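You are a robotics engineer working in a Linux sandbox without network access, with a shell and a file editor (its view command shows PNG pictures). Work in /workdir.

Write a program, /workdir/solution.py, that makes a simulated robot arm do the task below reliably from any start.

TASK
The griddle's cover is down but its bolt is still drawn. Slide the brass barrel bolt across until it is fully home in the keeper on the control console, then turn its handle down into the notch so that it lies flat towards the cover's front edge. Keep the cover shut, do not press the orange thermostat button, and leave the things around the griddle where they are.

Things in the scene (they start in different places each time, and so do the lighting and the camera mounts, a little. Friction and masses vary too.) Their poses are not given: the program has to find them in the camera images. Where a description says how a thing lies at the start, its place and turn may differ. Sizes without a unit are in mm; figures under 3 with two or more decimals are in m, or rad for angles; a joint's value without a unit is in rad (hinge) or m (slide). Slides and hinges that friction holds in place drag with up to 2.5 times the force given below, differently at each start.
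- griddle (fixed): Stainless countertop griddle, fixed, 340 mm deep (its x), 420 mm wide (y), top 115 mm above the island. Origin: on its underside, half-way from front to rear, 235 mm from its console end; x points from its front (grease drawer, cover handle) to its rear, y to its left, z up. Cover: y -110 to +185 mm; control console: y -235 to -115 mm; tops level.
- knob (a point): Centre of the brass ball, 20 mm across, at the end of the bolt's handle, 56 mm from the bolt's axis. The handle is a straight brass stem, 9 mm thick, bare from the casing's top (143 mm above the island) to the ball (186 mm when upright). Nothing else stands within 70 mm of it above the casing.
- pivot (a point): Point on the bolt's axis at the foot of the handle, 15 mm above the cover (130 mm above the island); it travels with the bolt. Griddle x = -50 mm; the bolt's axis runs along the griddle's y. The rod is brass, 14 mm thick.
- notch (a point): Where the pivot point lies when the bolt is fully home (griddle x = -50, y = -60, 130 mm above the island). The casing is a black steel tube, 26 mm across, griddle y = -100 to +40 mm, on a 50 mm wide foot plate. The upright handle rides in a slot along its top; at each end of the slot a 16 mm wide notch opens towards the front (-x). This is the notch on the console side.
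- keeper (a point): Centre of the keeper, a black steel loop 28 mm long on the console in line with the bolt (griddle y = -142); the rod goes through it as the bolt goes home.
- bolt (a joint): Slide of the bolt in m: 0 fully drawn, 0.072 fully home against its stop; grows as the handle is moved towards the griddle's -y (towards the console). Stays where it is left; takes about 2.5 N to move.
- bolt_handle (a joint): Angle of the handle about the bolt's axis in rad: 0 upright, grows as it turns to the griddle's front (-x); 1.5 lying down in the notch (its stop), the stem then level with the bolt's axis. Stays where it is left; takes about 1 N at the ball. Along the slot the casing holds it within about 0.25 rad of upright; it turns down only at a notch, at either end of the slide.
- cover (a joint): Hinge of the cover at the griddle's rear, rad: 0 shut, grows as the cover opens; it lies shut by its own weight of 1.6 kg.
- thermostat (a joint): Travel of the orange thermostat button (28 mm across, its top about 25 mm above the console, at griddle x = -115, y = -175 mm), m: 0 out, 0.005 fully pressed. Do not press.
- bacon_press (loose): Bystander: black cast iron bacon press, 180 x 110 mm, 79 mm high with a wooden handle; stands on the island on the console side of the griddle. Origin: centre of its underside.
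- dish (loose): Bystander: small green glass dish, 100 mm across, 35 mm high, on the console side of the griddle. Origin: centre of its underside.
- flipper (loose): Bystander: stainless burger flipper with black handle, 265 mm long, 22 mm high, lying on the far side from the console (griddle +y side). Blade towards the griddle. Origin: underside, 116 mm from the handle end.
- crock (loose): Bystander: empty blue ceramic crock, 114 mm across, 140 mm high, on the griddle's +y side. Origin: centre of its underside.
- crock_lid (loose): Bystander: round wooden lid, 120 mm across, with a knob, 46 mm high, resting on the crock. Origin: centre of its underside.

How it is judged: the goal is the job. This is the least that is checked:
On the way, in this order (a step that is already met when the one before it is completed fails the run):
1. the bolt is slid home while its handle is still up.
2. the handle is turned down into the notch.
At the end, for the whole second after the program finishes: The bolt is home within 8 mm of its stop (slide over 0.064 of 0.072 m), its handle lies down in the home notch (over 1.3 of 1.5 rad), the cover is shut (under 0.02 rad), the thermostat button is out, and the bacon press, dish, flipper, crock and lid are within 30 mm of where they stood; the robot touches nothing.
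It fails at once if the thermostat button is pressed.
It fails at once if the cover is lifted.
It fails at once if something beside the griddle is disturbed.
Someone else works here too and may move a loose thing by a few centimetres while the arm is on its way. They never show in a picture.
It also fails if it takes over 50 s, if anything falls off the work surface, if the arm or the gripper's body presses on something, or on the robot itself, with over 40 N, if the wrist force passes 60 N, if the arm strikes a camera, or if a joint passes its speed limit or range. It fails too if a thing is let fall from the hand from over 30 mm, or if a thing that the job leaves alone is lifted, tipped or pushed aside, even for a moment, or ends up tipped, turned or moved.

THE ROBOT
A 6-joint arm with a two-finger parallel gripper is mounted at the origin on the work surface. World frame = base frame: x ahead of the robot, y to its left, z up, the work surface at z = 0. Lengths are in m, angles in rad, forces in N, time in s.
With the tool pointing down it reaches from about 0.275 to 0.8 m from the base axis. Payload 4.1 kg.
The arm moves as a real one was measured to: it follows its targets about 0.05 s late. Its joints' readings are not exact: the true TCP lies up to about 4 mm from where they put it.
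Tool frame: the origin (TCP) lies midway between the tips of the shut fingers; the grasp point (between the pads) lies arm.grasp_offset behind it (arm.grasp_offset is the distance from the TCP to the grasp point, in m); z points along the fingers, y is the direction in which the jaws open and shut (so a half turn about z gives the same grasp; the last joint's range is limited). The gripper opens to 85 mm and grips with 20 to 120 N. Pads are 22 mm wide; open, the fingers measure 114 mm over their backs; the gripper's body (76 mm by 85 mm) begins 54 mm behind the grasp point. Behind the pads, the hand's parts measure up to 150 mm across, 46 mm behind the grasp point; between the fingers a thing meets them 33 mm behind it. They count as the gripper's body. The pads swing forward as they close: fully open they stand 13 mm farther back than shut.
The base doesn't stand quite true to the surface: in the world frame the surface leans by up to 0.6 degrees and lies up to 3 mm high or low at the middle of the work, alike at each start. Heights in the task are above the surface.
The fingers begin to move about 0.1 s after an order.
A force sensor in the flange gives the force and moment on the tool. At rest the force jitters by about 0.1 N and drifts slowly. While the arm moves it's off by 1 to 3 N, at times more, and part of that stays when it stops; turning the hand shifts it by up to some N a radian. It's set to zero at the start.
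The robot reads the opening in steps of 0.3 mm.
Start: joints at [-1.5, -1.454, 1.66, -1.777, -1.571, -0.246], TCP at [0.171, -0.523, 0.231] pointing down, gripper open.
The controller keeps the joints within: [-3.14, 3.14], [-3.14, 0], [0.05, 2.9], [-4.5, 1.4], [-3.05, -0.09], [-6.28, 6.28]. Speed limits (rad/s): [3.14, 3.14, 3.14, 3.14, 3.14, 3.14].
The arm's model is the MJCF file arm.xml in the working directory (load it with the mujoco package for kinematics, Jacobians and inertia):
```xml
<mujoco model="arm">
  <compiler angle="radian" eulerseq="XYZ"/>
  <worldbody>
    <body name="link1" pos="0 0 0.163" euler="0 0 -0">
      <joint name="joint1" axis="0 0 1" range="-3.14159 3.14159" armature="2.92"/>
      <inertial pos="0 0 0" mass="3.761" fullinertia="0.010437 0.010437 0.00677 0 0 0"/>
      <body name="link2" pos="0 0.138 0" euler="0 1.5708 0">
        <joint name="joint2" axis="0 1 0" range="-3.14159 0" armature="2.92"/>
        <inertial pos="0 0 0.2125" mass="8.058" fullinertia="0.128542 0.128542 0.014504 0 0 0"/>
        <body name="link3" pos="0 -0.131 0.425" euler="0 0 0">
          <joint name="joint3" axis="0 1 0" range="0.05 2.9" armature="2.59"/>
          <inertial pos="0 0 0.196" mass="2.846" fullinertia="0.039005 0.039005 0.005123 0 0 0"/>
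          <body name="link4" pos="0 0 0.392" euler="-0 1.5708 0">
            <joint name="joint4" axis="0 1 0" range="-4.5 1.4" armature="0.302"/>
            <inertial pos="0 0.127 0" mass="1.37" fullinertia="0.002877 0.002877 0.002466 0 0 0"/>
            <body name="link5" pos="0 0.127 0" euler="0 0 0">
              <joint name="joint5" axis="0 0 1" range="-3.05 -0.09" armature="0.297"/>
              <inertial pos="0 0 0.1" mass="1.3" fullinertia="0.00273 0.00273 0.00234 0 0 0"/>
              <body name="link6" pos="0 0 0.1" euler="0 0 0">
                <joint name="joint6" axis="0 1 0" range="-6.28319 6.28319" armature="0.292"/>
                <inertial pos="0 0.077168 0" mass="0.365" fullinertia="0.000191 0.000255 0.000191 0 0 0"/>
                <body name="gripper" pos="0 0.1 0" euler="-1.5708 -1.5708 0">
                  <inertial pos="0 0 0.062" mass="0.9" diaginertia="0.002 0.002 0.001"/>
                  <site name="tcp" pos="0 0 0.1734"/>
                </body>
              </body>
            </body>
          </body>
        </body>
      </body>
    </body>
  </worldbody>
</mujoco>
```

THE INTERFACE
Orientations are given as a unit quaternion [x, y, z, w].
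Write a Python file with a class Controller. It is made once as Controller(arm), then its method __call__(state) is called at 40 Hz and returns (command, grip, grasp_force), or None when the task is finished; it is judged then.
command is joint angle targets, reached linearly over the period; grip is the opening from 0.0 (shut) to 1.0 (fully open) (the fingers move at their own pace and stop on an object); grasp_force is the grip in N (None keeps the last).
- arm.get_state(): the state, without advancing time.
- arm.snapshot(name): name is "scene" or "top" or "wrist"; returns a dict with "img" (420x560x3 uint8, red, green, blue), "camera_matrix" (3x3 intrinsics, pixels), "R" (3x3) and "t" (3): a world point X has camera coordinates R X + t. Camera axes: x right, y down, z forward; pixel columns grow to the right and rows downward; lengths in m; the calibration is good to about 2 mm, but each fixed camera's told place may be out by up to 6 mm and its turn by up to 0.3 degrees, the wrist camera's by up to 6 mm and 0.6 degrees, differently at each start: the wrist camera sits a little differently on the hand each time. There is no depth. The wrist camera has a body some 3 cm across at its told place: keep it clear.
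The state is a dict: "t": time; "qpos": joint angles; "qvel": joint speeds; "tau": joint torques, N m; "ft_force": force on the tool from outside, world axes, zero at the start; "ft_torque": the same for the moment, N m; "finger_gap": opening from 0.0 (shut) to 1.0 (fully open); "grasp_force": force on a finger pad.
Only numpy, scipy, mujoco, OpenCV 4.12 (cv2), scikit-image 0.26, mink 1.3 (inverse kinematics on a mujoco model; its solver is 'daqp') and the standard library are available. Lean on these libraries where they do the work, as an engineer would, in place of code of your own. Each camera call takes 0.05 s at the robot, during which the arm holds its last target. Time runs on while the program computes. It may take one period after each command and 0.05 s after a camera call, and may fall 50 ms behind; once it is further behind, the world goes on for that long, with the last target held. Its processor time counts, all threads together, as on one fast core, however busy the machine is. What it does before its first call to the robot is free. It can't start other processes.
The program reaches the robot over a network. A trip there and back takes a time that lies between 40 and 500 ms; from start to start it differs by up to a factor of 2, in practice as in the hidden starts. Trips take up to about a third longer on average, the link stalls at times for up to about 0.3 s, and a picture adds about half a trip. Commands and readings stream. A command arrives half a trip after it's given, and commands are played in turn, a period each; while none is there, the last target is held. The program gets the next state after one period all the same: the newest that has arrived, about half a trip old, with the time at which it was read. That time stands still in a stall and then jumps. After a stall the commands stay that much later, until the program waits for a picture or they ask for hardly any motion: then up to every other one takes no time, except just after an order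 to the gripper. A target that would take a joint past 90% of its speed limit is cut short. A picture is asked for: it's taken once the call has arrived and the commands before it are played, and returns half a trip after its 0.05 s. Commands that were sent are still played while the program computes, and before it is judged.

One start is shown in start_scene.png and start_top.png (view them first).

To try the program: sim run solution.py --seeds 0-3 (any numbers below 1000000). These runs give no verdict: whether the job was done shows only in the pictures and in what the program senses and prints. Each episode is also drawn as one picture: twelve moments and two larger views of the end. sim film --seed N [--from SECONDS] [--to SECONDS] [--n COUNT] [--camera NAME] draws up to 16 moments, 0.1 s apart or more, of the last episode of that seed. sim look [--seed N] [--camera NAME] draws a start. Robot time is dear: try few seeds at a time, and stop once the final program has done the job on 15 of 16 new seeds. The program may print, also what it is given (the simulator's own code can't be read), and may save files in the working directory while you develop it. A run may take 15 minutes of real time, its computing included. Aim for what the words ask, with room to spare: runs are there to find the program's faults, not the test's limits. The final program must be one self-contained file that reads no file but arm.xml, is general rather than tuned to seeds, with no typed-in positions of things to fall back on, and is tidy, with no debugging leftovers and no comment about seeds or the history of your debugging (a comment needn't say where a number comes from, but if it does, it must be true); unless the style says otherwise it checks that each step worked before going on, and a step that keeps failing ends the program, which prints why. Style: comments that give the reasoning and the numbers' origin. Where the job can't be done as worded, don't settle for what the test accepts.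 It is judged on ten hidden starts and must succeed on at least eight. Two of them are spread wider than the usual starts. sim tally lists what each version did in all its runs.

View /workdir/start_scene.png

View /workdir/start_top.png

```bash
cd /workdir; ls -la; sim --help; sim run --help; sim look --help; sim film --help; nproc
```

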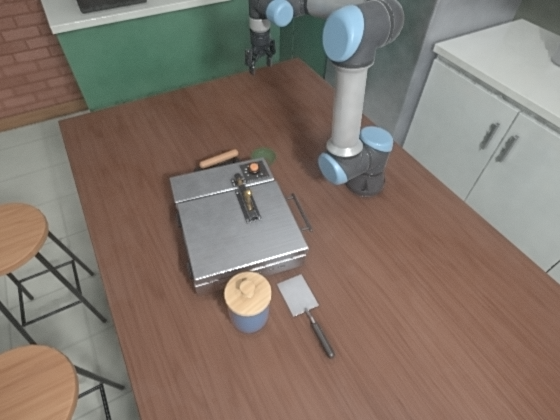

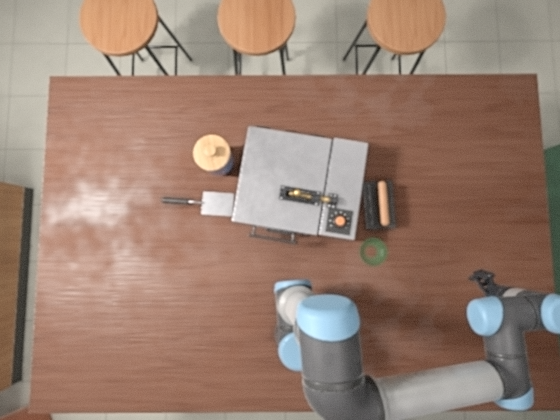

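```text
total 616
drwxr-xr-x  3 agent agent   4096 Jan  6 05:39 .
drwxr-xr-x 23 root  root    4096 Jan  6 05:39 ..
-rw-r--r--  1 agent agent   1908 Jan  1  1970 arm.xml
drwxr-xr-x  2 agent agent   4096 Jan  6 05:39 pics
-rw-r--r--  1 agent agent 297948 Jan  1  1970 start_scene.png
-rw-r--r--  1 agent agent 314886 Jan  1  1970 start_top.png
usage: sim [-h] {run,look,film,tally} ...

positional arguments:
  {run,look,film,tally}

options:
  -h, --help            show this help message and exit
usage: sim run [-h] [--seeds SEEDS] [--film] program

positional arguments:
  program

options:
  -h, --help     show this help message and exit
  --seeds SEEDS
  --film
usage: sim look [-h] [--seed SEED] [--camera CAMERA]

options:
  -h, --help       show this help message and exit
  --seed SEED
  --camera CAMERA
usage: sim film [-h] [--seed SEED] [--from START] [--to STOP] [--n N]
                [--camera CAMERA]

options:
  -h, --help       show this help message and exit
  --seed SEED
  --from START
  --to STOP
  --n N
  --camera CAMERA
4
```

```bash
cd /workdir; ls pics; for s in 1 2 3 4 5 6; do sim look --seed $s --camera top; done; sim look --seed 1 --camera wrist; sim look --seed 1; ls pics; sim tally
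```

```text
picture: /workdir/pics/look_1.png
picture: /workdir/pics/look_2.png
picture: /workdir/pics/look_3.png
picture: /workdir/pics/look_4.png
picture: /workdir/pics/look_5.png
picture: /workdir/pics/look_6.png
picture: /workdir/pics/look_7.png
picture: /workdir/pics/look_8.png
look_1.png
look_2.png
look_3.png
look_4.png
look_5.png
look_6.png
look_7.png
look_8.png
no runs yet
```

```bash
cd /workdir; python3 -c "
import cv2,numpy as np
im=[cv2.imread(f'pics/look_{i}.png') for i in range(1,9)]
print([i.shape for i in im])
cv2.imwrite('m.png',np.vstack([np.hstack(im[0:3]),np.hstack(im[3:6]),np.hstack([im[6],im[7][:420,:560],im[6]*0])]))
"
```

View /workdir/m.png

```text
[(420, 560, 3), (420, 560, 3), (420, 560, 3), (420, 560, 3), (420, 560, 3), (420, 560, 3), (420, 560, 3), (420, 560, 3)]
```

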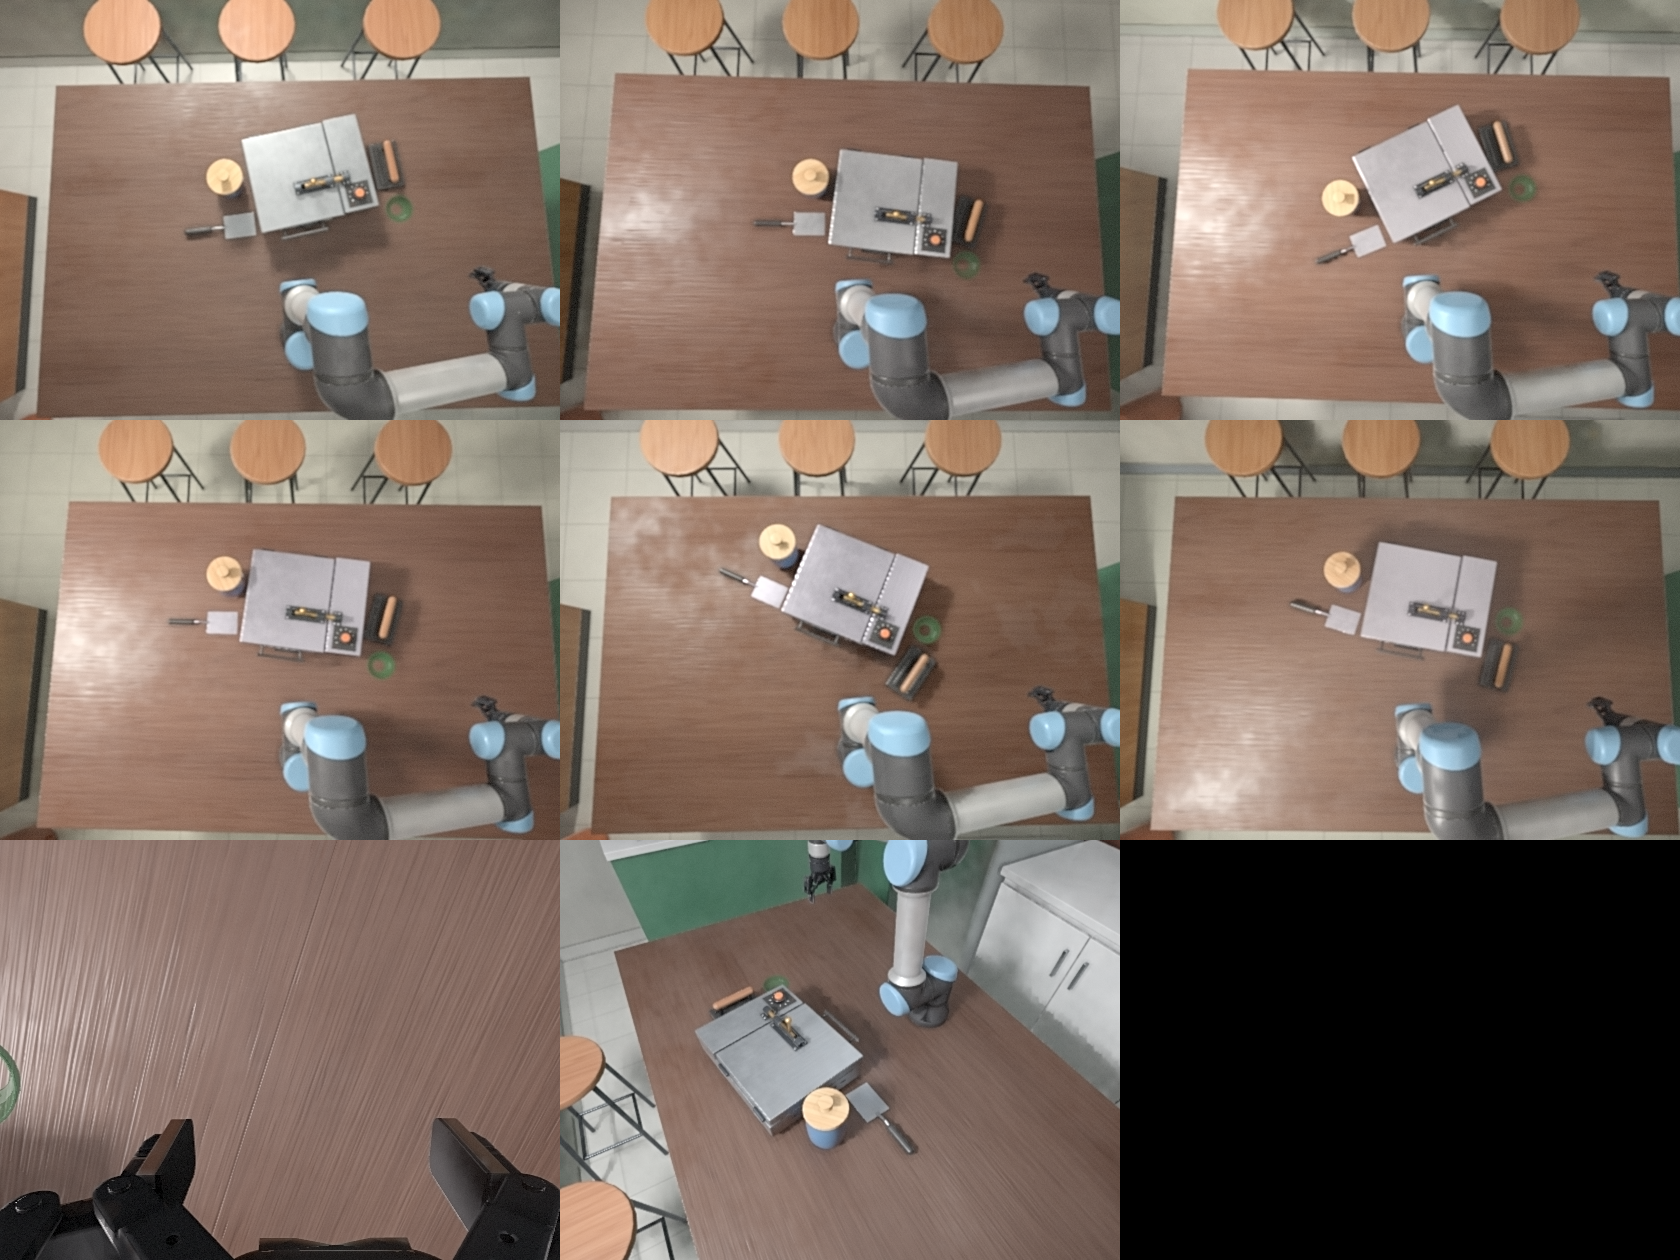

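```bash
cd /workdir; mkdir -p dev data; cat > dev/p0.py <<'E'
import numpy as np, pickle, mujoco
class Controller:
    def __init__(s, arm):
        s.arm=arm
    def __call__(s, st):
        np.set_printoptions(precision=4,suppress=True)
        print(st, s.arm.grasp_offset, [a for a in dir(s.arm) if a[0]!='_'])
        m=mujoco.MjModel.from_xml_path('arm.xml'); d=mujoco.MjData(m); d.qpos[:]=st['qpos']; mujoco.mj_kinematics(m,d)
        p=d.site_xpos[0]; Rt=d.site_xmat[0].reshape(3,3); print(p,Rt)
        for n in ('top','scene','wrist'):
            x=s.arm.snapshot(n); c=-x['R'].T@x['t']
            print(n,x['camera_matrix'],x['R'],x['t'],c, s.arm.get_state()['t'])
        print('in tool',Rt.T@(c-p),Rt.T@x['R'].T)
        return None
E
sim run dev/p0.py --seeds 1-2
```

```text
seed 1: ran (1.73 s)
  peaks (forces smoothed over 0.04 s; joint_speed as a share of its limit): {'wrist_N': 0.02, 'joint_speed': 0.0}
  printed:
    {'t': 0.0, 'qpos': array([-1.5001, -1.4535,  1.66  , -1.7773, -1.5708, -0.2461]), 'qvel': array([-0.0007,  0.0006, -0.0034, -0.0001,  0.004 ,  0.0034]), 'tau': array([  0.2821, -28.1464, -22.5954,  -2.5403,   0.0562,   0.0441]), 'ft_force': array([0., 0., 0.]), 'ft_torque': array([0.0085, 0.0056, 0.0032]), 'grasp_force': 0.0, 'finger_gap': 1.001463700234192} 0.0187 ['MotionError', 'get_state', 'grasp_offset', 'snapshot']
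    [ 0.1713 -0.5226  0.2313] [[ 0.3115 -0.9502 -0.    ]
     [-0.9502 -0.3115  0.    ]
     [-0.      0.     -1.    ]]
    top [[339.6134   0.     278.9034]
     [  0.     339.6134 208.6621]
     [  0.       0.       1.    ]] [[-0.0201 -0.9998  0.003 ]
     [-0.9936  0.0196 -0.1108]
     [ 0.1107 -0.0052 -0.9938]] [0.0861 0.4491 1.2403] [0.3106 0.0837 1.2822] 0.1167
    scene [[366.1347   0.     277.3169]
     [  0.     366.1347 212.1829]
     [  0.       0.       1.    ]] [[-0.8779  0.4788  0.0057]
     [ 0.3742  0.6935 -0.6157]
     [-0.2987 -0.5384 -0.788 ]] [ 0.3357 -0.1542  1.3659] [0.7604 0.6816 0.9794] 0.2667
    wrist [[393.4893   0.     284.2408]
     [  0.     393.4893 209.5345]
     [  0.       0.       1.    ]] [[-0.9503 -0.3114 -0.0006]
     [-0.3001  0.9153  0.2687]
     [-0.0831  0.2556 -0.9632]] [0.0144 0.4931 0.527 ] [ 0.2055 -0.5815  0.3751] 0.4
    in tool [ 0.0666 -0.0141 -0.1438] [[-0.0001 -0.9632 -0.2687]
     [ 1.      0.     -0.0007]
     [ 0.0006 -0.2687  0.9632]]
seed 2: ran (1.72 s)
  peaks (forces smoothed over 0.04 s; joint_speed as a share of its limit): {'wrist_N': 0.02, 'joint_speed': 0.0}
  printed:
    {'t': 0.0, 'qpos': array([-1.5001, -1.4535,  1.66  , -1.7773, -1.5708, -0.2461]), 'qvel': array([-0.0012, -0.0018,  0.0022,  0.0014,  0.0021, -0.0026]), 'tau': array([  0.272 , -28.1883, -22.6208,  -2.5483,   0.0081,  -0.0342]), 'ft_force': array([0., 0., 0.]), 'ft_torque': array([-0.0001,  0.0012,  0.0009]), 'grasp_force': 0.0, 'finger_gap': 1.001463700234192} 0.0187 ['MotionError', 'get_state', 'grasp_offset', 'snapshot']
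    [ 0.1713 -0.5226  0.2313] [[ 0.3115 -0.9502 -0.    ]
     [-0.9502 -0.3115  0.    ]
     [-0.      0.     -1.    ]]
    top [[339.6134   0.     278.9034]
     [  0.     339.6134 208.6621]
     [  0.       0.       1.    ]] [[ 0.0147 -0.9994  0.0322]
     [-0.9942 -0.018  -0.1057]
     [ 0.1062 -0.0305 -0.9939]] [0.0544 0.4581 1.2483] [0.3221 0.1006 1.2874] 0.1167
    scene [[366.1347   0.     277.3169]
     [  0.     366.1347 212.1829]
     [  0.       0.       1.    ]] [[-0.8796  0.4755 -0.0151]
     [ 0.3777  0.6786 -0.63  ]
     [-0.2893 -0.5598 -0.7765]] [ 0.3613 -0.1427  1.401 ] [0.777  0.7093 1.0033] 0.25
    wrist [[393.4893   0.     284.2408]
     [  0.     393.4893 209.5345]
     [  0.       0.       1.    ]] [[-0.9503 -0.3114 -0.0006]
     [-0.3001  0.9153  0.2687]
     [-0.0831  0.2556 -0.9632]] [0.0144 0.4931 0.527 ] [ 0.2054 -0.5815  0.3751] 0.3917
    in tool [ 0.0666 -0.0141 -0.1438] [[-0.0001 -0.9632 -0.2687]
     [ 1.      0.     -0.0007]
     [ 0.0006 -0.2687  0.9632]]
2 run
```

```bash
cd /workdir; cat > dev/rect.py <<'E'
import cv2,numpy as np
K=np.array([[339.6134,0,278.9034],[0,339.6134,208.6621],[0,0,1]])
C={1:([[-0.0201,-0.9998,0.003],[-0.9936,0.0196,-0.1108],[0.1107,-0.0052,-0.9938]],[0.0861,0.4491,1.2403]),
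2:([[0.0147,-0.9994,0.0322],[-0.9942,-0.018,-0.1057],[0.1062,-0.0305,-0.9939]],[0.0544,0.4581,1.2483])}
out=[]
for s in C:
    R,t=map(np.array,C[s]); im=cv2.imread(f'pics/look_{s}.png')
    A=np.array([[0,-.001,.85],[-.001,0,.4],[0,0,.115]])
    H=K@(R@A+np.outer(t,[0,0,1]))
    out.append(cv2.warpPerspective(im,H,(800,700),flags=cv2.WARP_INVERSE_MAP|cv2.INTER_CUBIC))
cv2.imwrite('m.png',np.hstack(out))
E
python3 dev/rect.py
```

View /workdir/m.png

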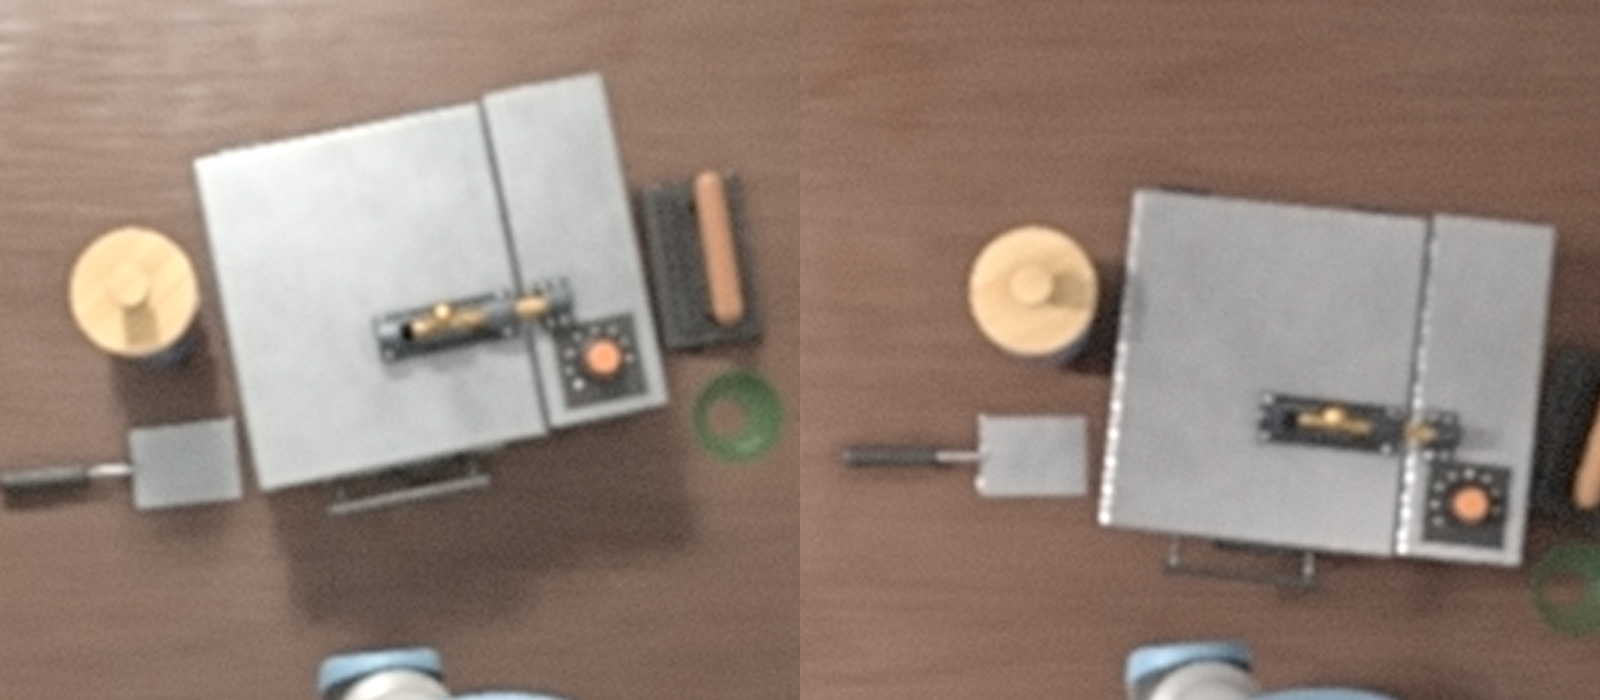

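```bash
cd /workdir; cat > dev/base.py <<'E'
import numpy as np, cv2, mujoco, mink
from scipy.spatial.transform import Rotation
DT=0.025
TOP_Z=0.115
def rz(a): return Rotation.from_euler('z',a).as_matrix()
def rectify(shot, origin, ex, ey, size):
    H=shot['camera_matrix']@np.column_stack([shot['R']@ex,shot['R']@ey,shot['R']@origin+shot['t']])
    return cv2.warpPerspective(shot['img'],H,size,flags=cv2.WARP_INVERSE_MAP|cv2.INTER_LINEAR)
def template(yaw,px,half=0.29):
    n=int(half/px); u=np.arange(-n,n+1)*px
    X,Y=np.meshgrid(u,u)
    x=np.cos(yaw)*X+np.sin(yaw)*Y; y=-np.sin(yaw)*X+np.cos(yaw)*Y-0.025
    def box(x0,x1,y0,y1):
        return np.clip(np.minimum.reduce([x-x0,x1-x,y-y0,y1-y])/px+.5,0,1)
    t=box(-.17,.17,-.235,.185)-0.6*box(-.17,.17,-.115,-.11)-box(-.075,-.025,-.1,.04)-box(-.155,-.075,-.215,-.135)-0.8*box(-.075,-.025,-.156,-.128)
    return t.astype(np.float32)
def coarse(shot):
    px=0.004; o=np.array([-0.05,-0.8,TOP_Z])
    im=rectify(shot,o,[px,0,0],[0,px,0],(310,400)).min(2).astype(np.float32)
    best=(-1,)
    def tr(yaw):
        t=template(yaw,px); r=cv2.matchTemplate(im,t,cv2.TM_CCOEFF_NORMED)
        _,s,_,l=cv2.minMaxLoc(r); return s,yaw,np.array(l)+t.shape[0]//2
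    best=max((tr(y) for y in np.radians(np.arange(-180,180,5))),key=lambda b:b[0])
    best=max((tr(best[1]+y) for y in np.radians(np.arange(-3,3.1,.5))),key=lambda b:b[0])
    s,yaw,l=best
    p=np.r_[o[:2]+l*px,0]+rz(yaw)@[0,0.025,0]
    return s,yaw,p
class Kin:
    def __init__(s):
        s.m=mujoco.MjModel.from_xml_path('arm.xml'); s.c=mink.Configuration(s.m)
        s.task=mink.FrameTask('tcp','site',1.0,0.3)
    def fk(s,q):
        s.c.update(np.array(q)); T=s.c.get_transform_frame_to_world('tcp','site').as_matrix(); return T[:3,3],T[:3,:3]
    def ik(s,p,R,q):
        s.c.update(np.array(q)); s.task.set_target(mink.SE3.from_rotation_and_translation(mink.SO3.from_matrix(R),p))
        for _ in range(50):
            v=mink.solve_ik(s.c,[s.task],1.0,'daqp',damping=1e-6); v=v*min(1,0.3/max(np.abs(v).max(),1e-9)); s.c.integrate_inplace(v,1.0)
            if np.abs(v).max()<1e-4: break
        return s.c.q.copy()
E
cat > dev/p1t.py <<'E'
import pickle
class Controller:
    def __init__(s, arm):
        s.arm=arm; s.k=Kin(); s.g=s.run(); s.grip=1.0; s.D=[]
    def __call__(s,st):
        s.st=st
        try: next(s.g)
        except StopIteration: return None
        return s.q,s.grip,20.0
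    def mj(s,q1,T):
        q0=s.q.copy(); n=int(T/DT)
        for i in range(1,n+1):
            u=i/n; s.q=q0+(q1-q0)*u**3*(10-15*u+6*u*u); yield
    def wait(s,T):
        for i in range(int(T/DT)): yield
    def snap(s,n,tag):
        x=s.arm.snapshot(n); x['st']=s.arm.get_state(); x['q']=s.q.copy(); x['tag']=tag; s.D.append(x); return x
    def run(s):
        s.q=s.st['qpos'].copy()
        sh=s.snap('top','top'); sc,yaw,p=coarse(sh); print(sc,yaw,p); s.snap('scene','scene')
        G=rz(yaw); down=np.diag([1.,-1,-1])
        q=s.q.copy()
        P,R=s.k.fk(q); yield from s.mj(s.k.ik(P+[0,0,.09],R,q),0.8)
        first=True
        for tag,loc,a,g in [('hi',[-.05,-.05,.30],0,1),('hi90',[-.05,-.05,.30],np.pi/2,1),('hi180',[-.05,-.05,.30],np.pi,1),('hi90',[-.05,-.05,.30],np.pi/2,1),('mid',[-.05,-.02,.24],0,1),('lo',[-.05,0,.215],0,1),('lo',[-.05,0,.215],0,.4),('lo',[-.05,0,.215],0,0)]:
            seed=s.q.copy()
            if first: seed[0]=np.arctan2(p[1],p[0])-.25
            q=s.k.ik(p+G@loc,G@rz(a)@down,seed); s.grip=g
            yield from s.mj(q,2.5 if first else 1.5); first=False
            yield from s.wait(.4); s.snap('wrist',tag); print(tag,q.round(2),(s.D[-1]['st']['qpos']-q).round(5),s.D[-1]['st']['ft_force'].round(2),s.D[-1]['st']['finger_gap'])
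        pickle.dump(dict(D=s.D,p=p,yaw=yaw),open('data/a_%d_%d.pkl'%(p[0]*1000,p[1]*1000),'wb'))
E
cat dev/base.py dev/p1t.py > dev/p1.py
cat > dev/t1.py <<'E'
import sys; sys.path.insert(0,'dev')
from base import *
import time
K=np.array([[339.6134,0,278.9034],[0,339.6134,208.6621],[0,0,1]])
R=np.array([[-0.0201,-0.9998,0.003],[-0.9936,0.0196,-0.1108],[0.1107,-0.0052,-0.9938]]);t=np.array([0.0861,0.4491,1.2403])
for i in range(1,7):
    t0=time.time();print(coarse(dict(img=cv2.imread(f'pics/look_{i}.png')[...,::-1].copy(),R=R,t=t,camera_matrix=K)),time.time()-t0)
E
python3 dev/t1.py
```

```text
(0.8453341722488403, np.float64(0.20943951023931953), array([ 0.56480221, -0.00354631,  0.        ])) 0.16274690628051758
(0.8699136972427368, np.float64(-0.13962634015954636), array([ 0.46547933, -0.0872433 ,  0.        ])) 0.1512284278869629
(0.8534632921218872, np.float64(0.44505895925855404), array([0.55523722, 0.00256463, 0.        ])) 0.15142226219177246
(0.8711225986480713, np.float64(-0.13962634015954636), array([0.54147933, 0.0087567 , 0.        ])) 0.15114736557006836
(0.8313108086585999, np.float64(-0.39269908169872414), array([0.59156709, 0.04309699, 0.        ])) 0.1510627269744873
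(0.9065446257591248, np.float64(-0.19198621771937624), array([ 0.55077022, -0.00345932,  0.        ])) 0.14953851699829102
```

```bash
cd /workdir; sim run dev/p1.py --seeds 1-3; ls data; python3 -c "
import pickle,glob,cv2,numpy as np
for k,f in enumerate(sorted(glob.glob('data/a_*'))):
    D=pickle.load(open(f,'rb'))['D'][1:]
    im=[d['img'][...,::-1] for d in D]
    cv2.imwrite(f'm{k}.png',np.vstack([np.hstack(im[i:i+3]) for i in (0,3,6)]))
"
```

View /workdir/m0.png

View /workdir/m2.png

```text
seed 1: ran (19.93 s, 0.16 s of it while the program computed)
  peaks (forces smoothed over 0.04 s; joint_speed as a share of its limit): {'wrist_N': 1.1, 'joint_speed': 0.64}
  printed:
    0.845535159111023 0.20943951023931953 [ 0.56480221 -0.00354631  0.        ]
    hi [-0.37 -1.52  1.56 -1.61 -1.57 -0.58] [-0.e+00  0.e+00 -0.e+00  0.e+00  1.e-05 -0.e+00] [ 0.86  4.5  -0.39] 1.001463700234192
    hi90 [-0.37 -1.52  1.56 -1.61 -1.57 -2.15] [-0.e+00 -0.e+00  0.e+00  0.e+00 -0.e+00 -1.e-05] [-3.47  5.11  0.35] 1.001463700234192
    hi180 [-0.37 -1.52  1.56 -1.61 -1.57 -3.73] [-0.e+00  0.e+00 -0.e+00  1.e-05 -0.e+00  0.e+00] [-4.55  0.72  0.08] 1.001463700234192
    hi90 [-0.37 -1.52  1.56 -1.61 -1.57 -2.15] [-0.e+00 -0.e+00  0.e+00  0.e+00 -0.e+00 -1.e-05] [-3.86  5.49 -0.03] 1.001463700234192
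    mid [-0.32 -1.53  1.72 -1.76 -1.57 -0.53] [-0.e+00  1.e-05 -0.e+00 -0.e+00  1.e-05 -0.e+00] [1.22 4.08 0.4 ] 1.001463700234192
    lo [-0.29 -1.53  1.78 -1.83 -1.57 -0.5 ] [-0.e+00 -0.e+00  0.e+00  0.e+00  1.e-05 -0.e+00] [ 1.09  4.74 -0.08] 1.001463700234192
    lo [-0.29 -1.53  1.78 -1.83 -1.57 -0.5 ] [-0.e+00 -0.e+00  0.e+00  0.e+00  1.e-05 -0.e+00] [ 0.65  4.71 -0.14] 0.3992974238875879
    lo [-0.29 -1.53  1.78 -1.83 -1.57 -0.5 ] [-0.e+00 -0.e+00  0.e+00  0.e+00  1.e-05 -0.e+00] [ 0.97  4.55 -0.18] 0.0
seed 2: ran (19.88 s, 0.16 s of it while the program computed)
  peaks (forces smoothed over 0.04 s; joint_speed as a share of its limit): {'wrist_N': 1.01, 'joint_speed': 0.64}
  printed:
    0.8784859776496887 -0.09599310885968812 [ 0.47639614 -0.1031151   0.        ]
    hi [-0.64 -1.73  1.75 -1.6  -1.57 -0.55] [-0.e+00  1.e-05 -0.e+00 -0.e+00  1.e-05  0.e+00] [-0.27  0.8   0.04] 1.001463700234192
    hi90 [-0.64 -1.73  1.75 -1.6  -1.57 -2.12] [-0.  0. -0. -0. -0. -0.] [-2.11  1.1   0.5 ] 1.001463700234192
    hi180 [-0.64 -1.73  1.75 -1.6  -1.57 -3.69] [-0.e+00  1.e-05 -0.e+00  0.e+00 -0.e+00  0.e+00] [-2.12 -0.51 -0.09] 1.001463700234192
    hi90 [-0.64 -1.73  1.75 -1.6  -1.57 -2.12] [-0.  0. -0. -0. -0. -0.] [-2.02  1.21 -0.28] 1.001463700234192
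    mid [-0.58 -1.73  1.9  -1.75 -1.57 -0.48] [ 0.e+00 -0.e+00 -1.e-05 -0.e+00  1.e-05  0.e+00] [0.11 1.2  0.1 ] 1.001463700234192
    lo [-0.54 -1.72  1.97 -1.82 -1.57 -0.44] [-0.e+00 -0.e+00  0.e+00  0.e+00 -1.e-05 -0.e+00] [-0.    1.17  0.08] 1.001463700234192
    lo [-0.54 -1.72  1.97 -1.82 -1.57 -0.44] [ 1.e-05 -0.e+00  0.e+00  0.e+00  1.e-05 -0.e+00] [0.15 1.05 0.08] 0.3992974238875879
    lo [-0.54 -1.72  1.97 -1.82 -1.57 -0.44] [-0.e+00 -0.e+00  0.e+00  0.e+00  1.e-05 -0.e+00] [ 0.09  0.93 -0.17] 0.0
seed 3: ran (19.82 s, 0.17 s of it while the program computed)
  peaks (forces smoothed over 0.04 s; joint_speed as a share of its limit): {'wrist_N': 1.02, 'joint_speed': 0.63}
  printed:
    0.8484981656074524 0.48869219055841223 [0.54226321 0.01807369 0.        ]
    hi [-0.35 -1.54  1.57 -1.61 -1.57 -0.84] [-0.e+00  0.e+00  0.e+00 -1.e-05 -1.e-05 -0.e+00] [-1.65 -0.17 -0.59] 1.001463700234192
    hi90 [-0.35 -1.54  1.57 -1.61 -1.57 -2.41] [-0.e+00  0.e+00  0.e+00 -1.e-05 -0.e+00 -1.e-05] [-0.96 -2.14 -0.54] 1.001463700234192
    hi180 [-0.35 -1.54  1.57 -1.61 -1.57 -3.98] [-0.e+00  1.e-05 -0.e+00  0.e+00 -0.e+00  0.e+00] [-0.06 -1.86 -0.63] 1.001463700234192
    hi90 [-0.35 -1.54  1.57 -1.61 -1.57 -2.41] [-0.e+00  0.e+00  0.e+00 -1.e-05 -0.e+00  1.e-05] [-1.36 -1.97 -0.43] 1.001463700234192
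    mid [-0.31 -1.56  1.75 -1.76 -1.57 -0.8 ] [ 0.e+00  0.e+00 -0.e+00  0.e+00  1.e-05  0.e+00] [-1.35 -0.29 -0.36] 1.001463700234192
    lo [-0.28 -1.57  1.83 -1.83 -1.57 -0.77] [ 1.e-05 -0.e+00  0.e+00 -0.e+00 -1.e-05 -1.e-05] [-1.36 -0.11 -0.18] 1.001463700234192
    lo [-0.28 -1.57  1.83 -1.83 -1.57 -0.77] [ 1.e-05 -0.e+00  0.e+00 -0.e+00  1.e-05  1.e-05] [-1.6  -0.11 -0.02] 0.3992974238875879
    lo [-0.28 -1.57  1.83 -1.83 -1.57 -0.77] [ 1.e-05 -0.e+00  0.e+00 -0.e+00 -1.e-05 -1.e-05] [-1.63 -0.14 -0.16] 0.0
seed 1 drawn, picture: /workdir/pics/film_5_1.png
seed 2 drawn, picture: /workdir/pics/film_5_2.png
seed 3 drawn, picture: /workdir/pics/film_5_3.png
3 run
a_476_-103.pkl
a_542_18.pkl
a_564_-3.pkl
```

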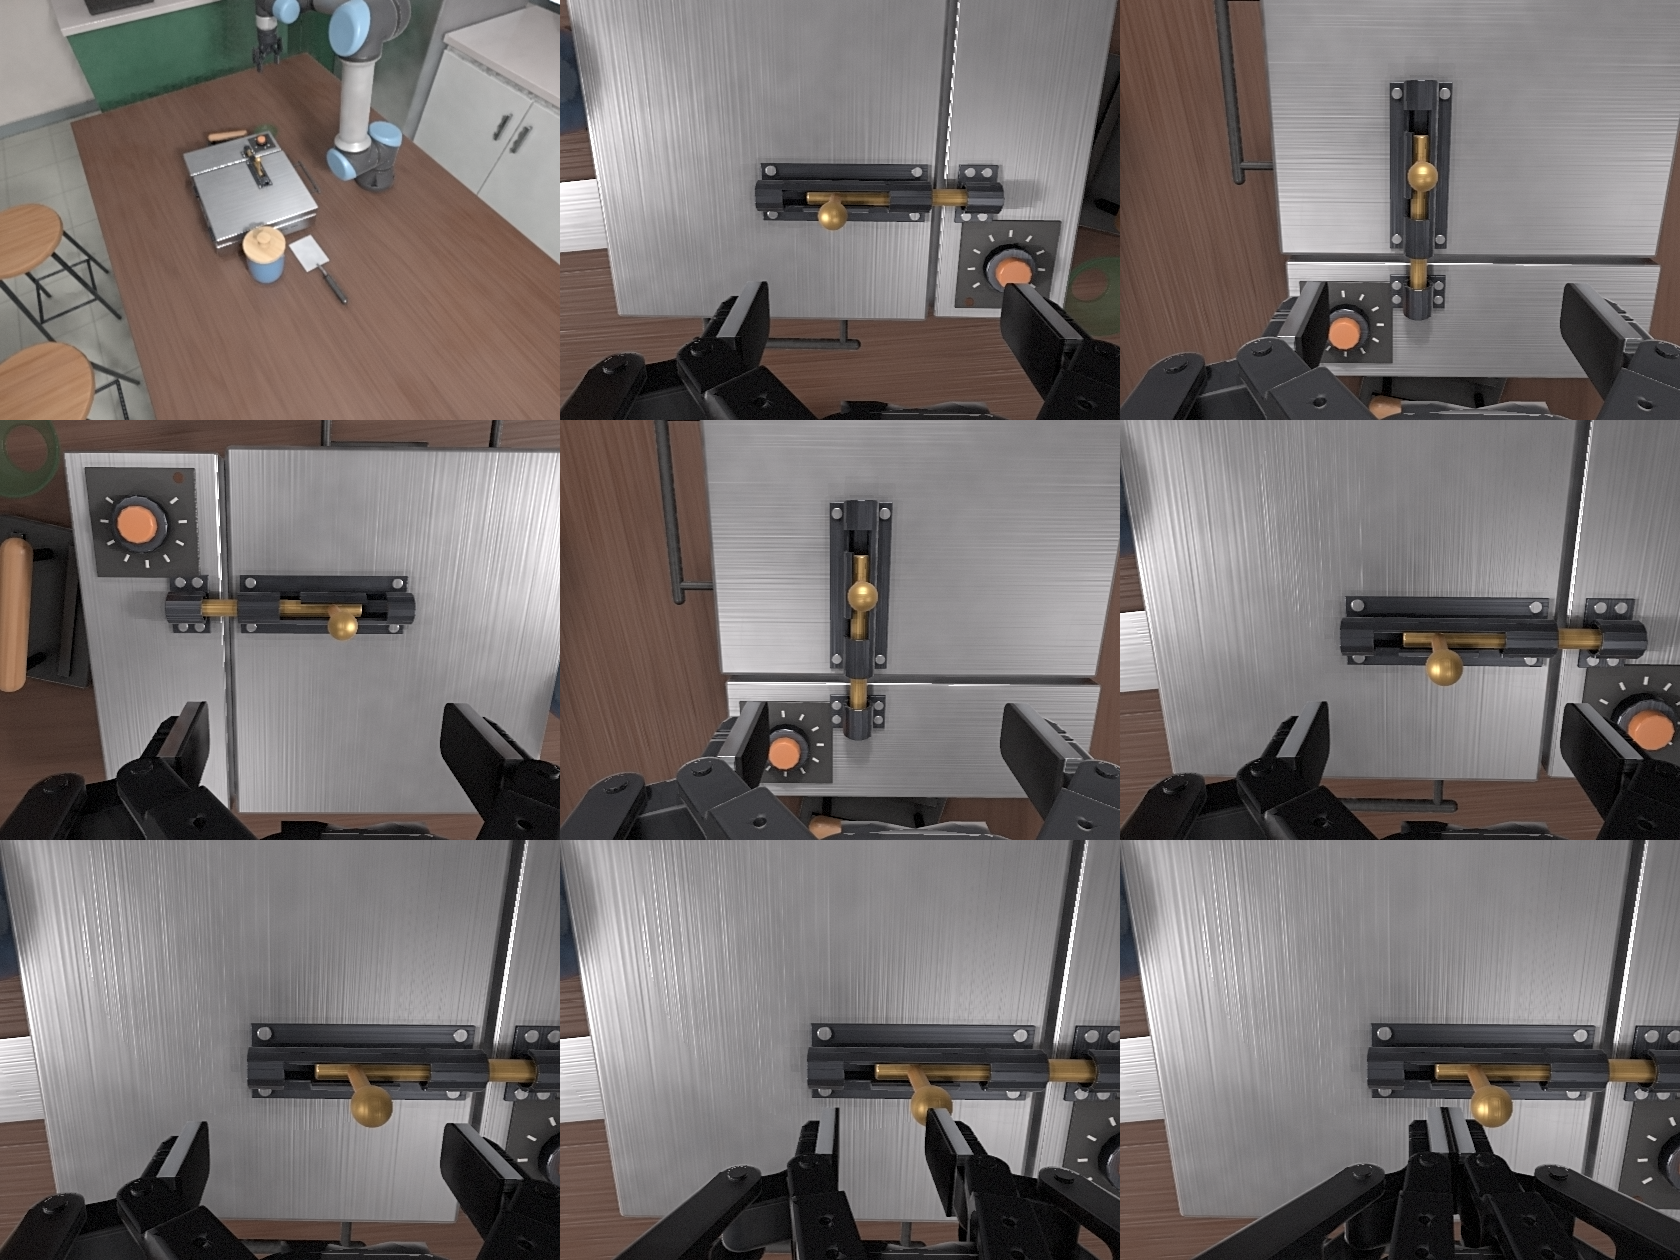

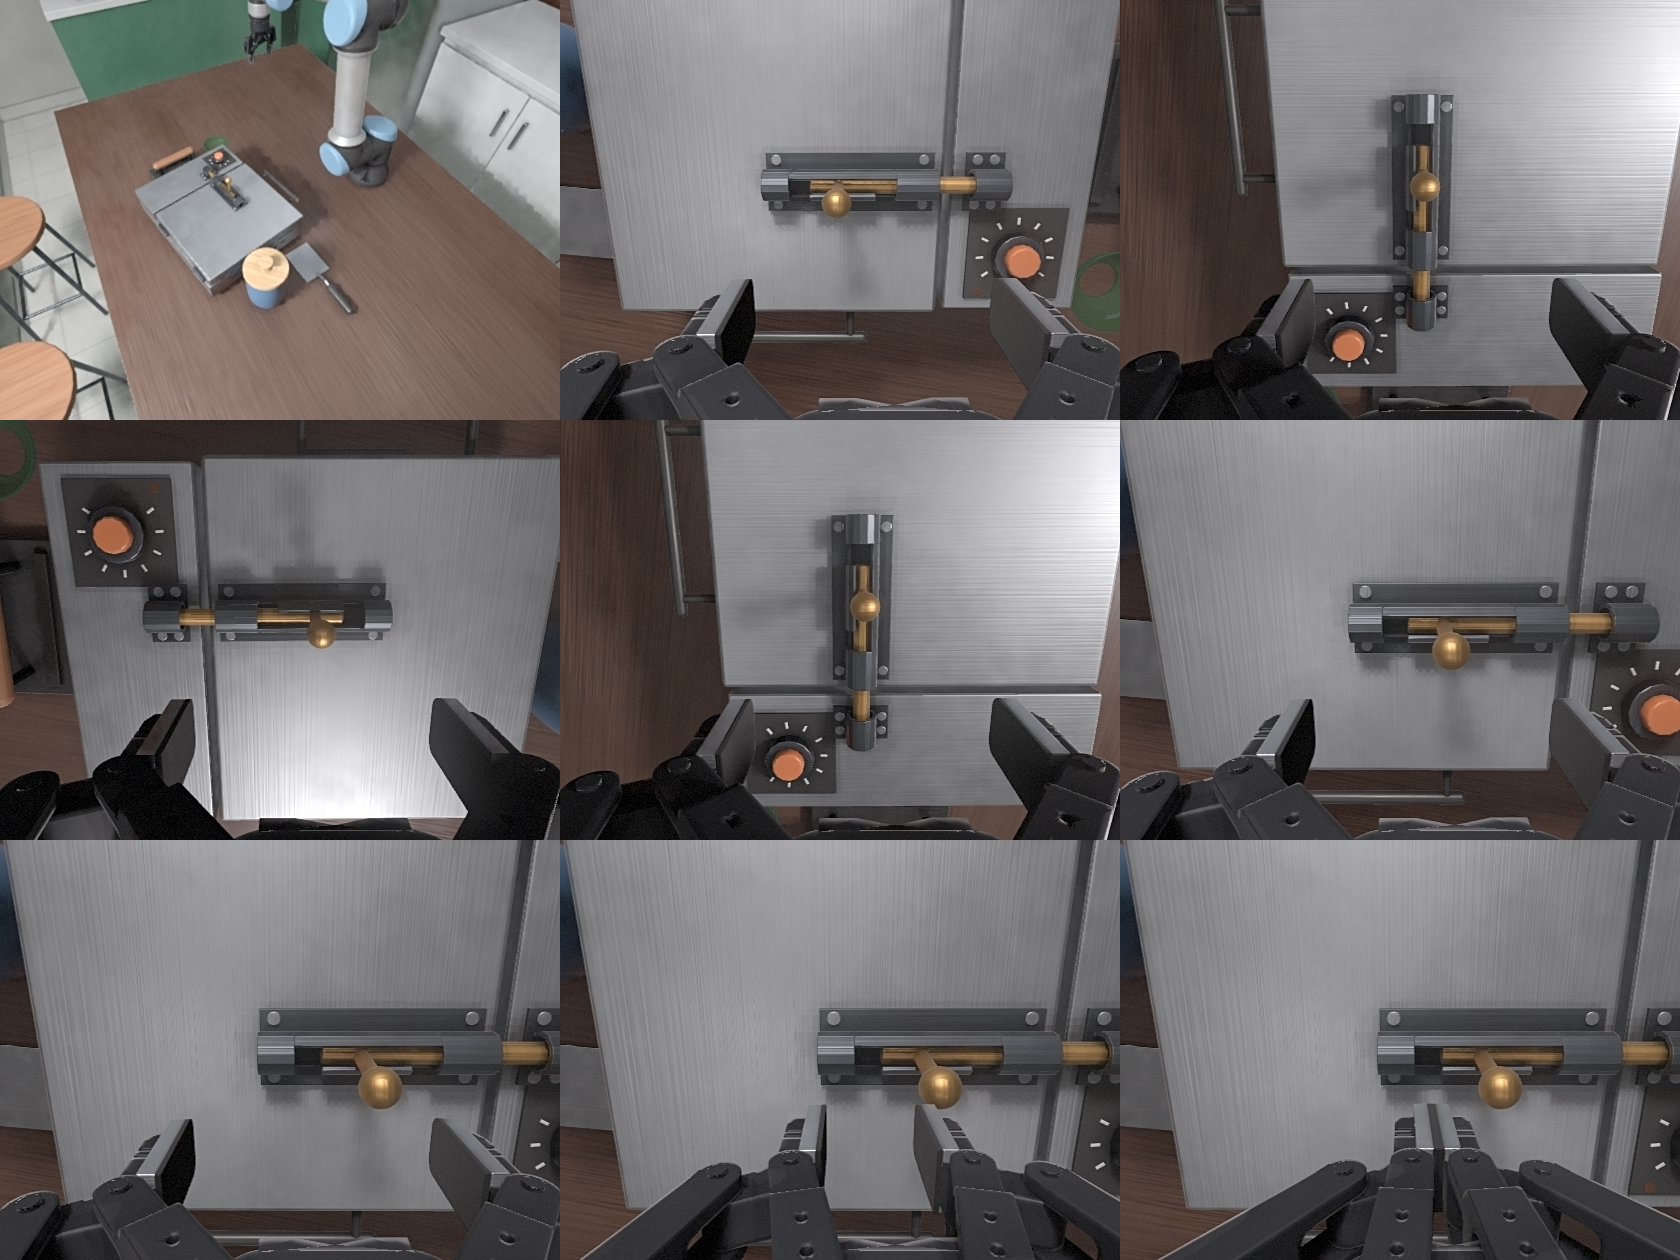

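```bash
cd /workdir; cat > dev/t2.py <<'E'
import sys; sys.path.insert(0,'dev')
from base import *
import pickle,glob
rows=[];rows2=[]
for f in sorted(glob.glob('data/a_*')):
    d=pickle.load(open(f,'rb')); G=rz(d['yaw']); r=[];r2=[]
    for s in [d['D'][i] for i in (2,3,4)]:
        px=.0005
        im=rectify(s,d['p']+G@[0.0,0.07,.115],G@[0,-px,0],G@[-px,0,0],(640,380)); r.append(im[...,::-1])
        a=im.astype(np.float32); b=(a[...,1]-a[...,2])/(a.sum(2)/3+10); c=(a[...,0]-a[...,1])/(a.sum(2)/3+10)
        r2.append(np.dstack([b*0,b*500,c*500]).clip(0,255).astype(np.uint8))
    rows.append(np.hstack(r));rows2.append(np.hstack(r2))
cv2.imwrite('m0.png',np.vstack(rows));cv2.imwrite('m1.png',np.vstack(rows2))
E
python3 dev/t2.py
```

View /workdir/m0.png

View /workdir/m1.png

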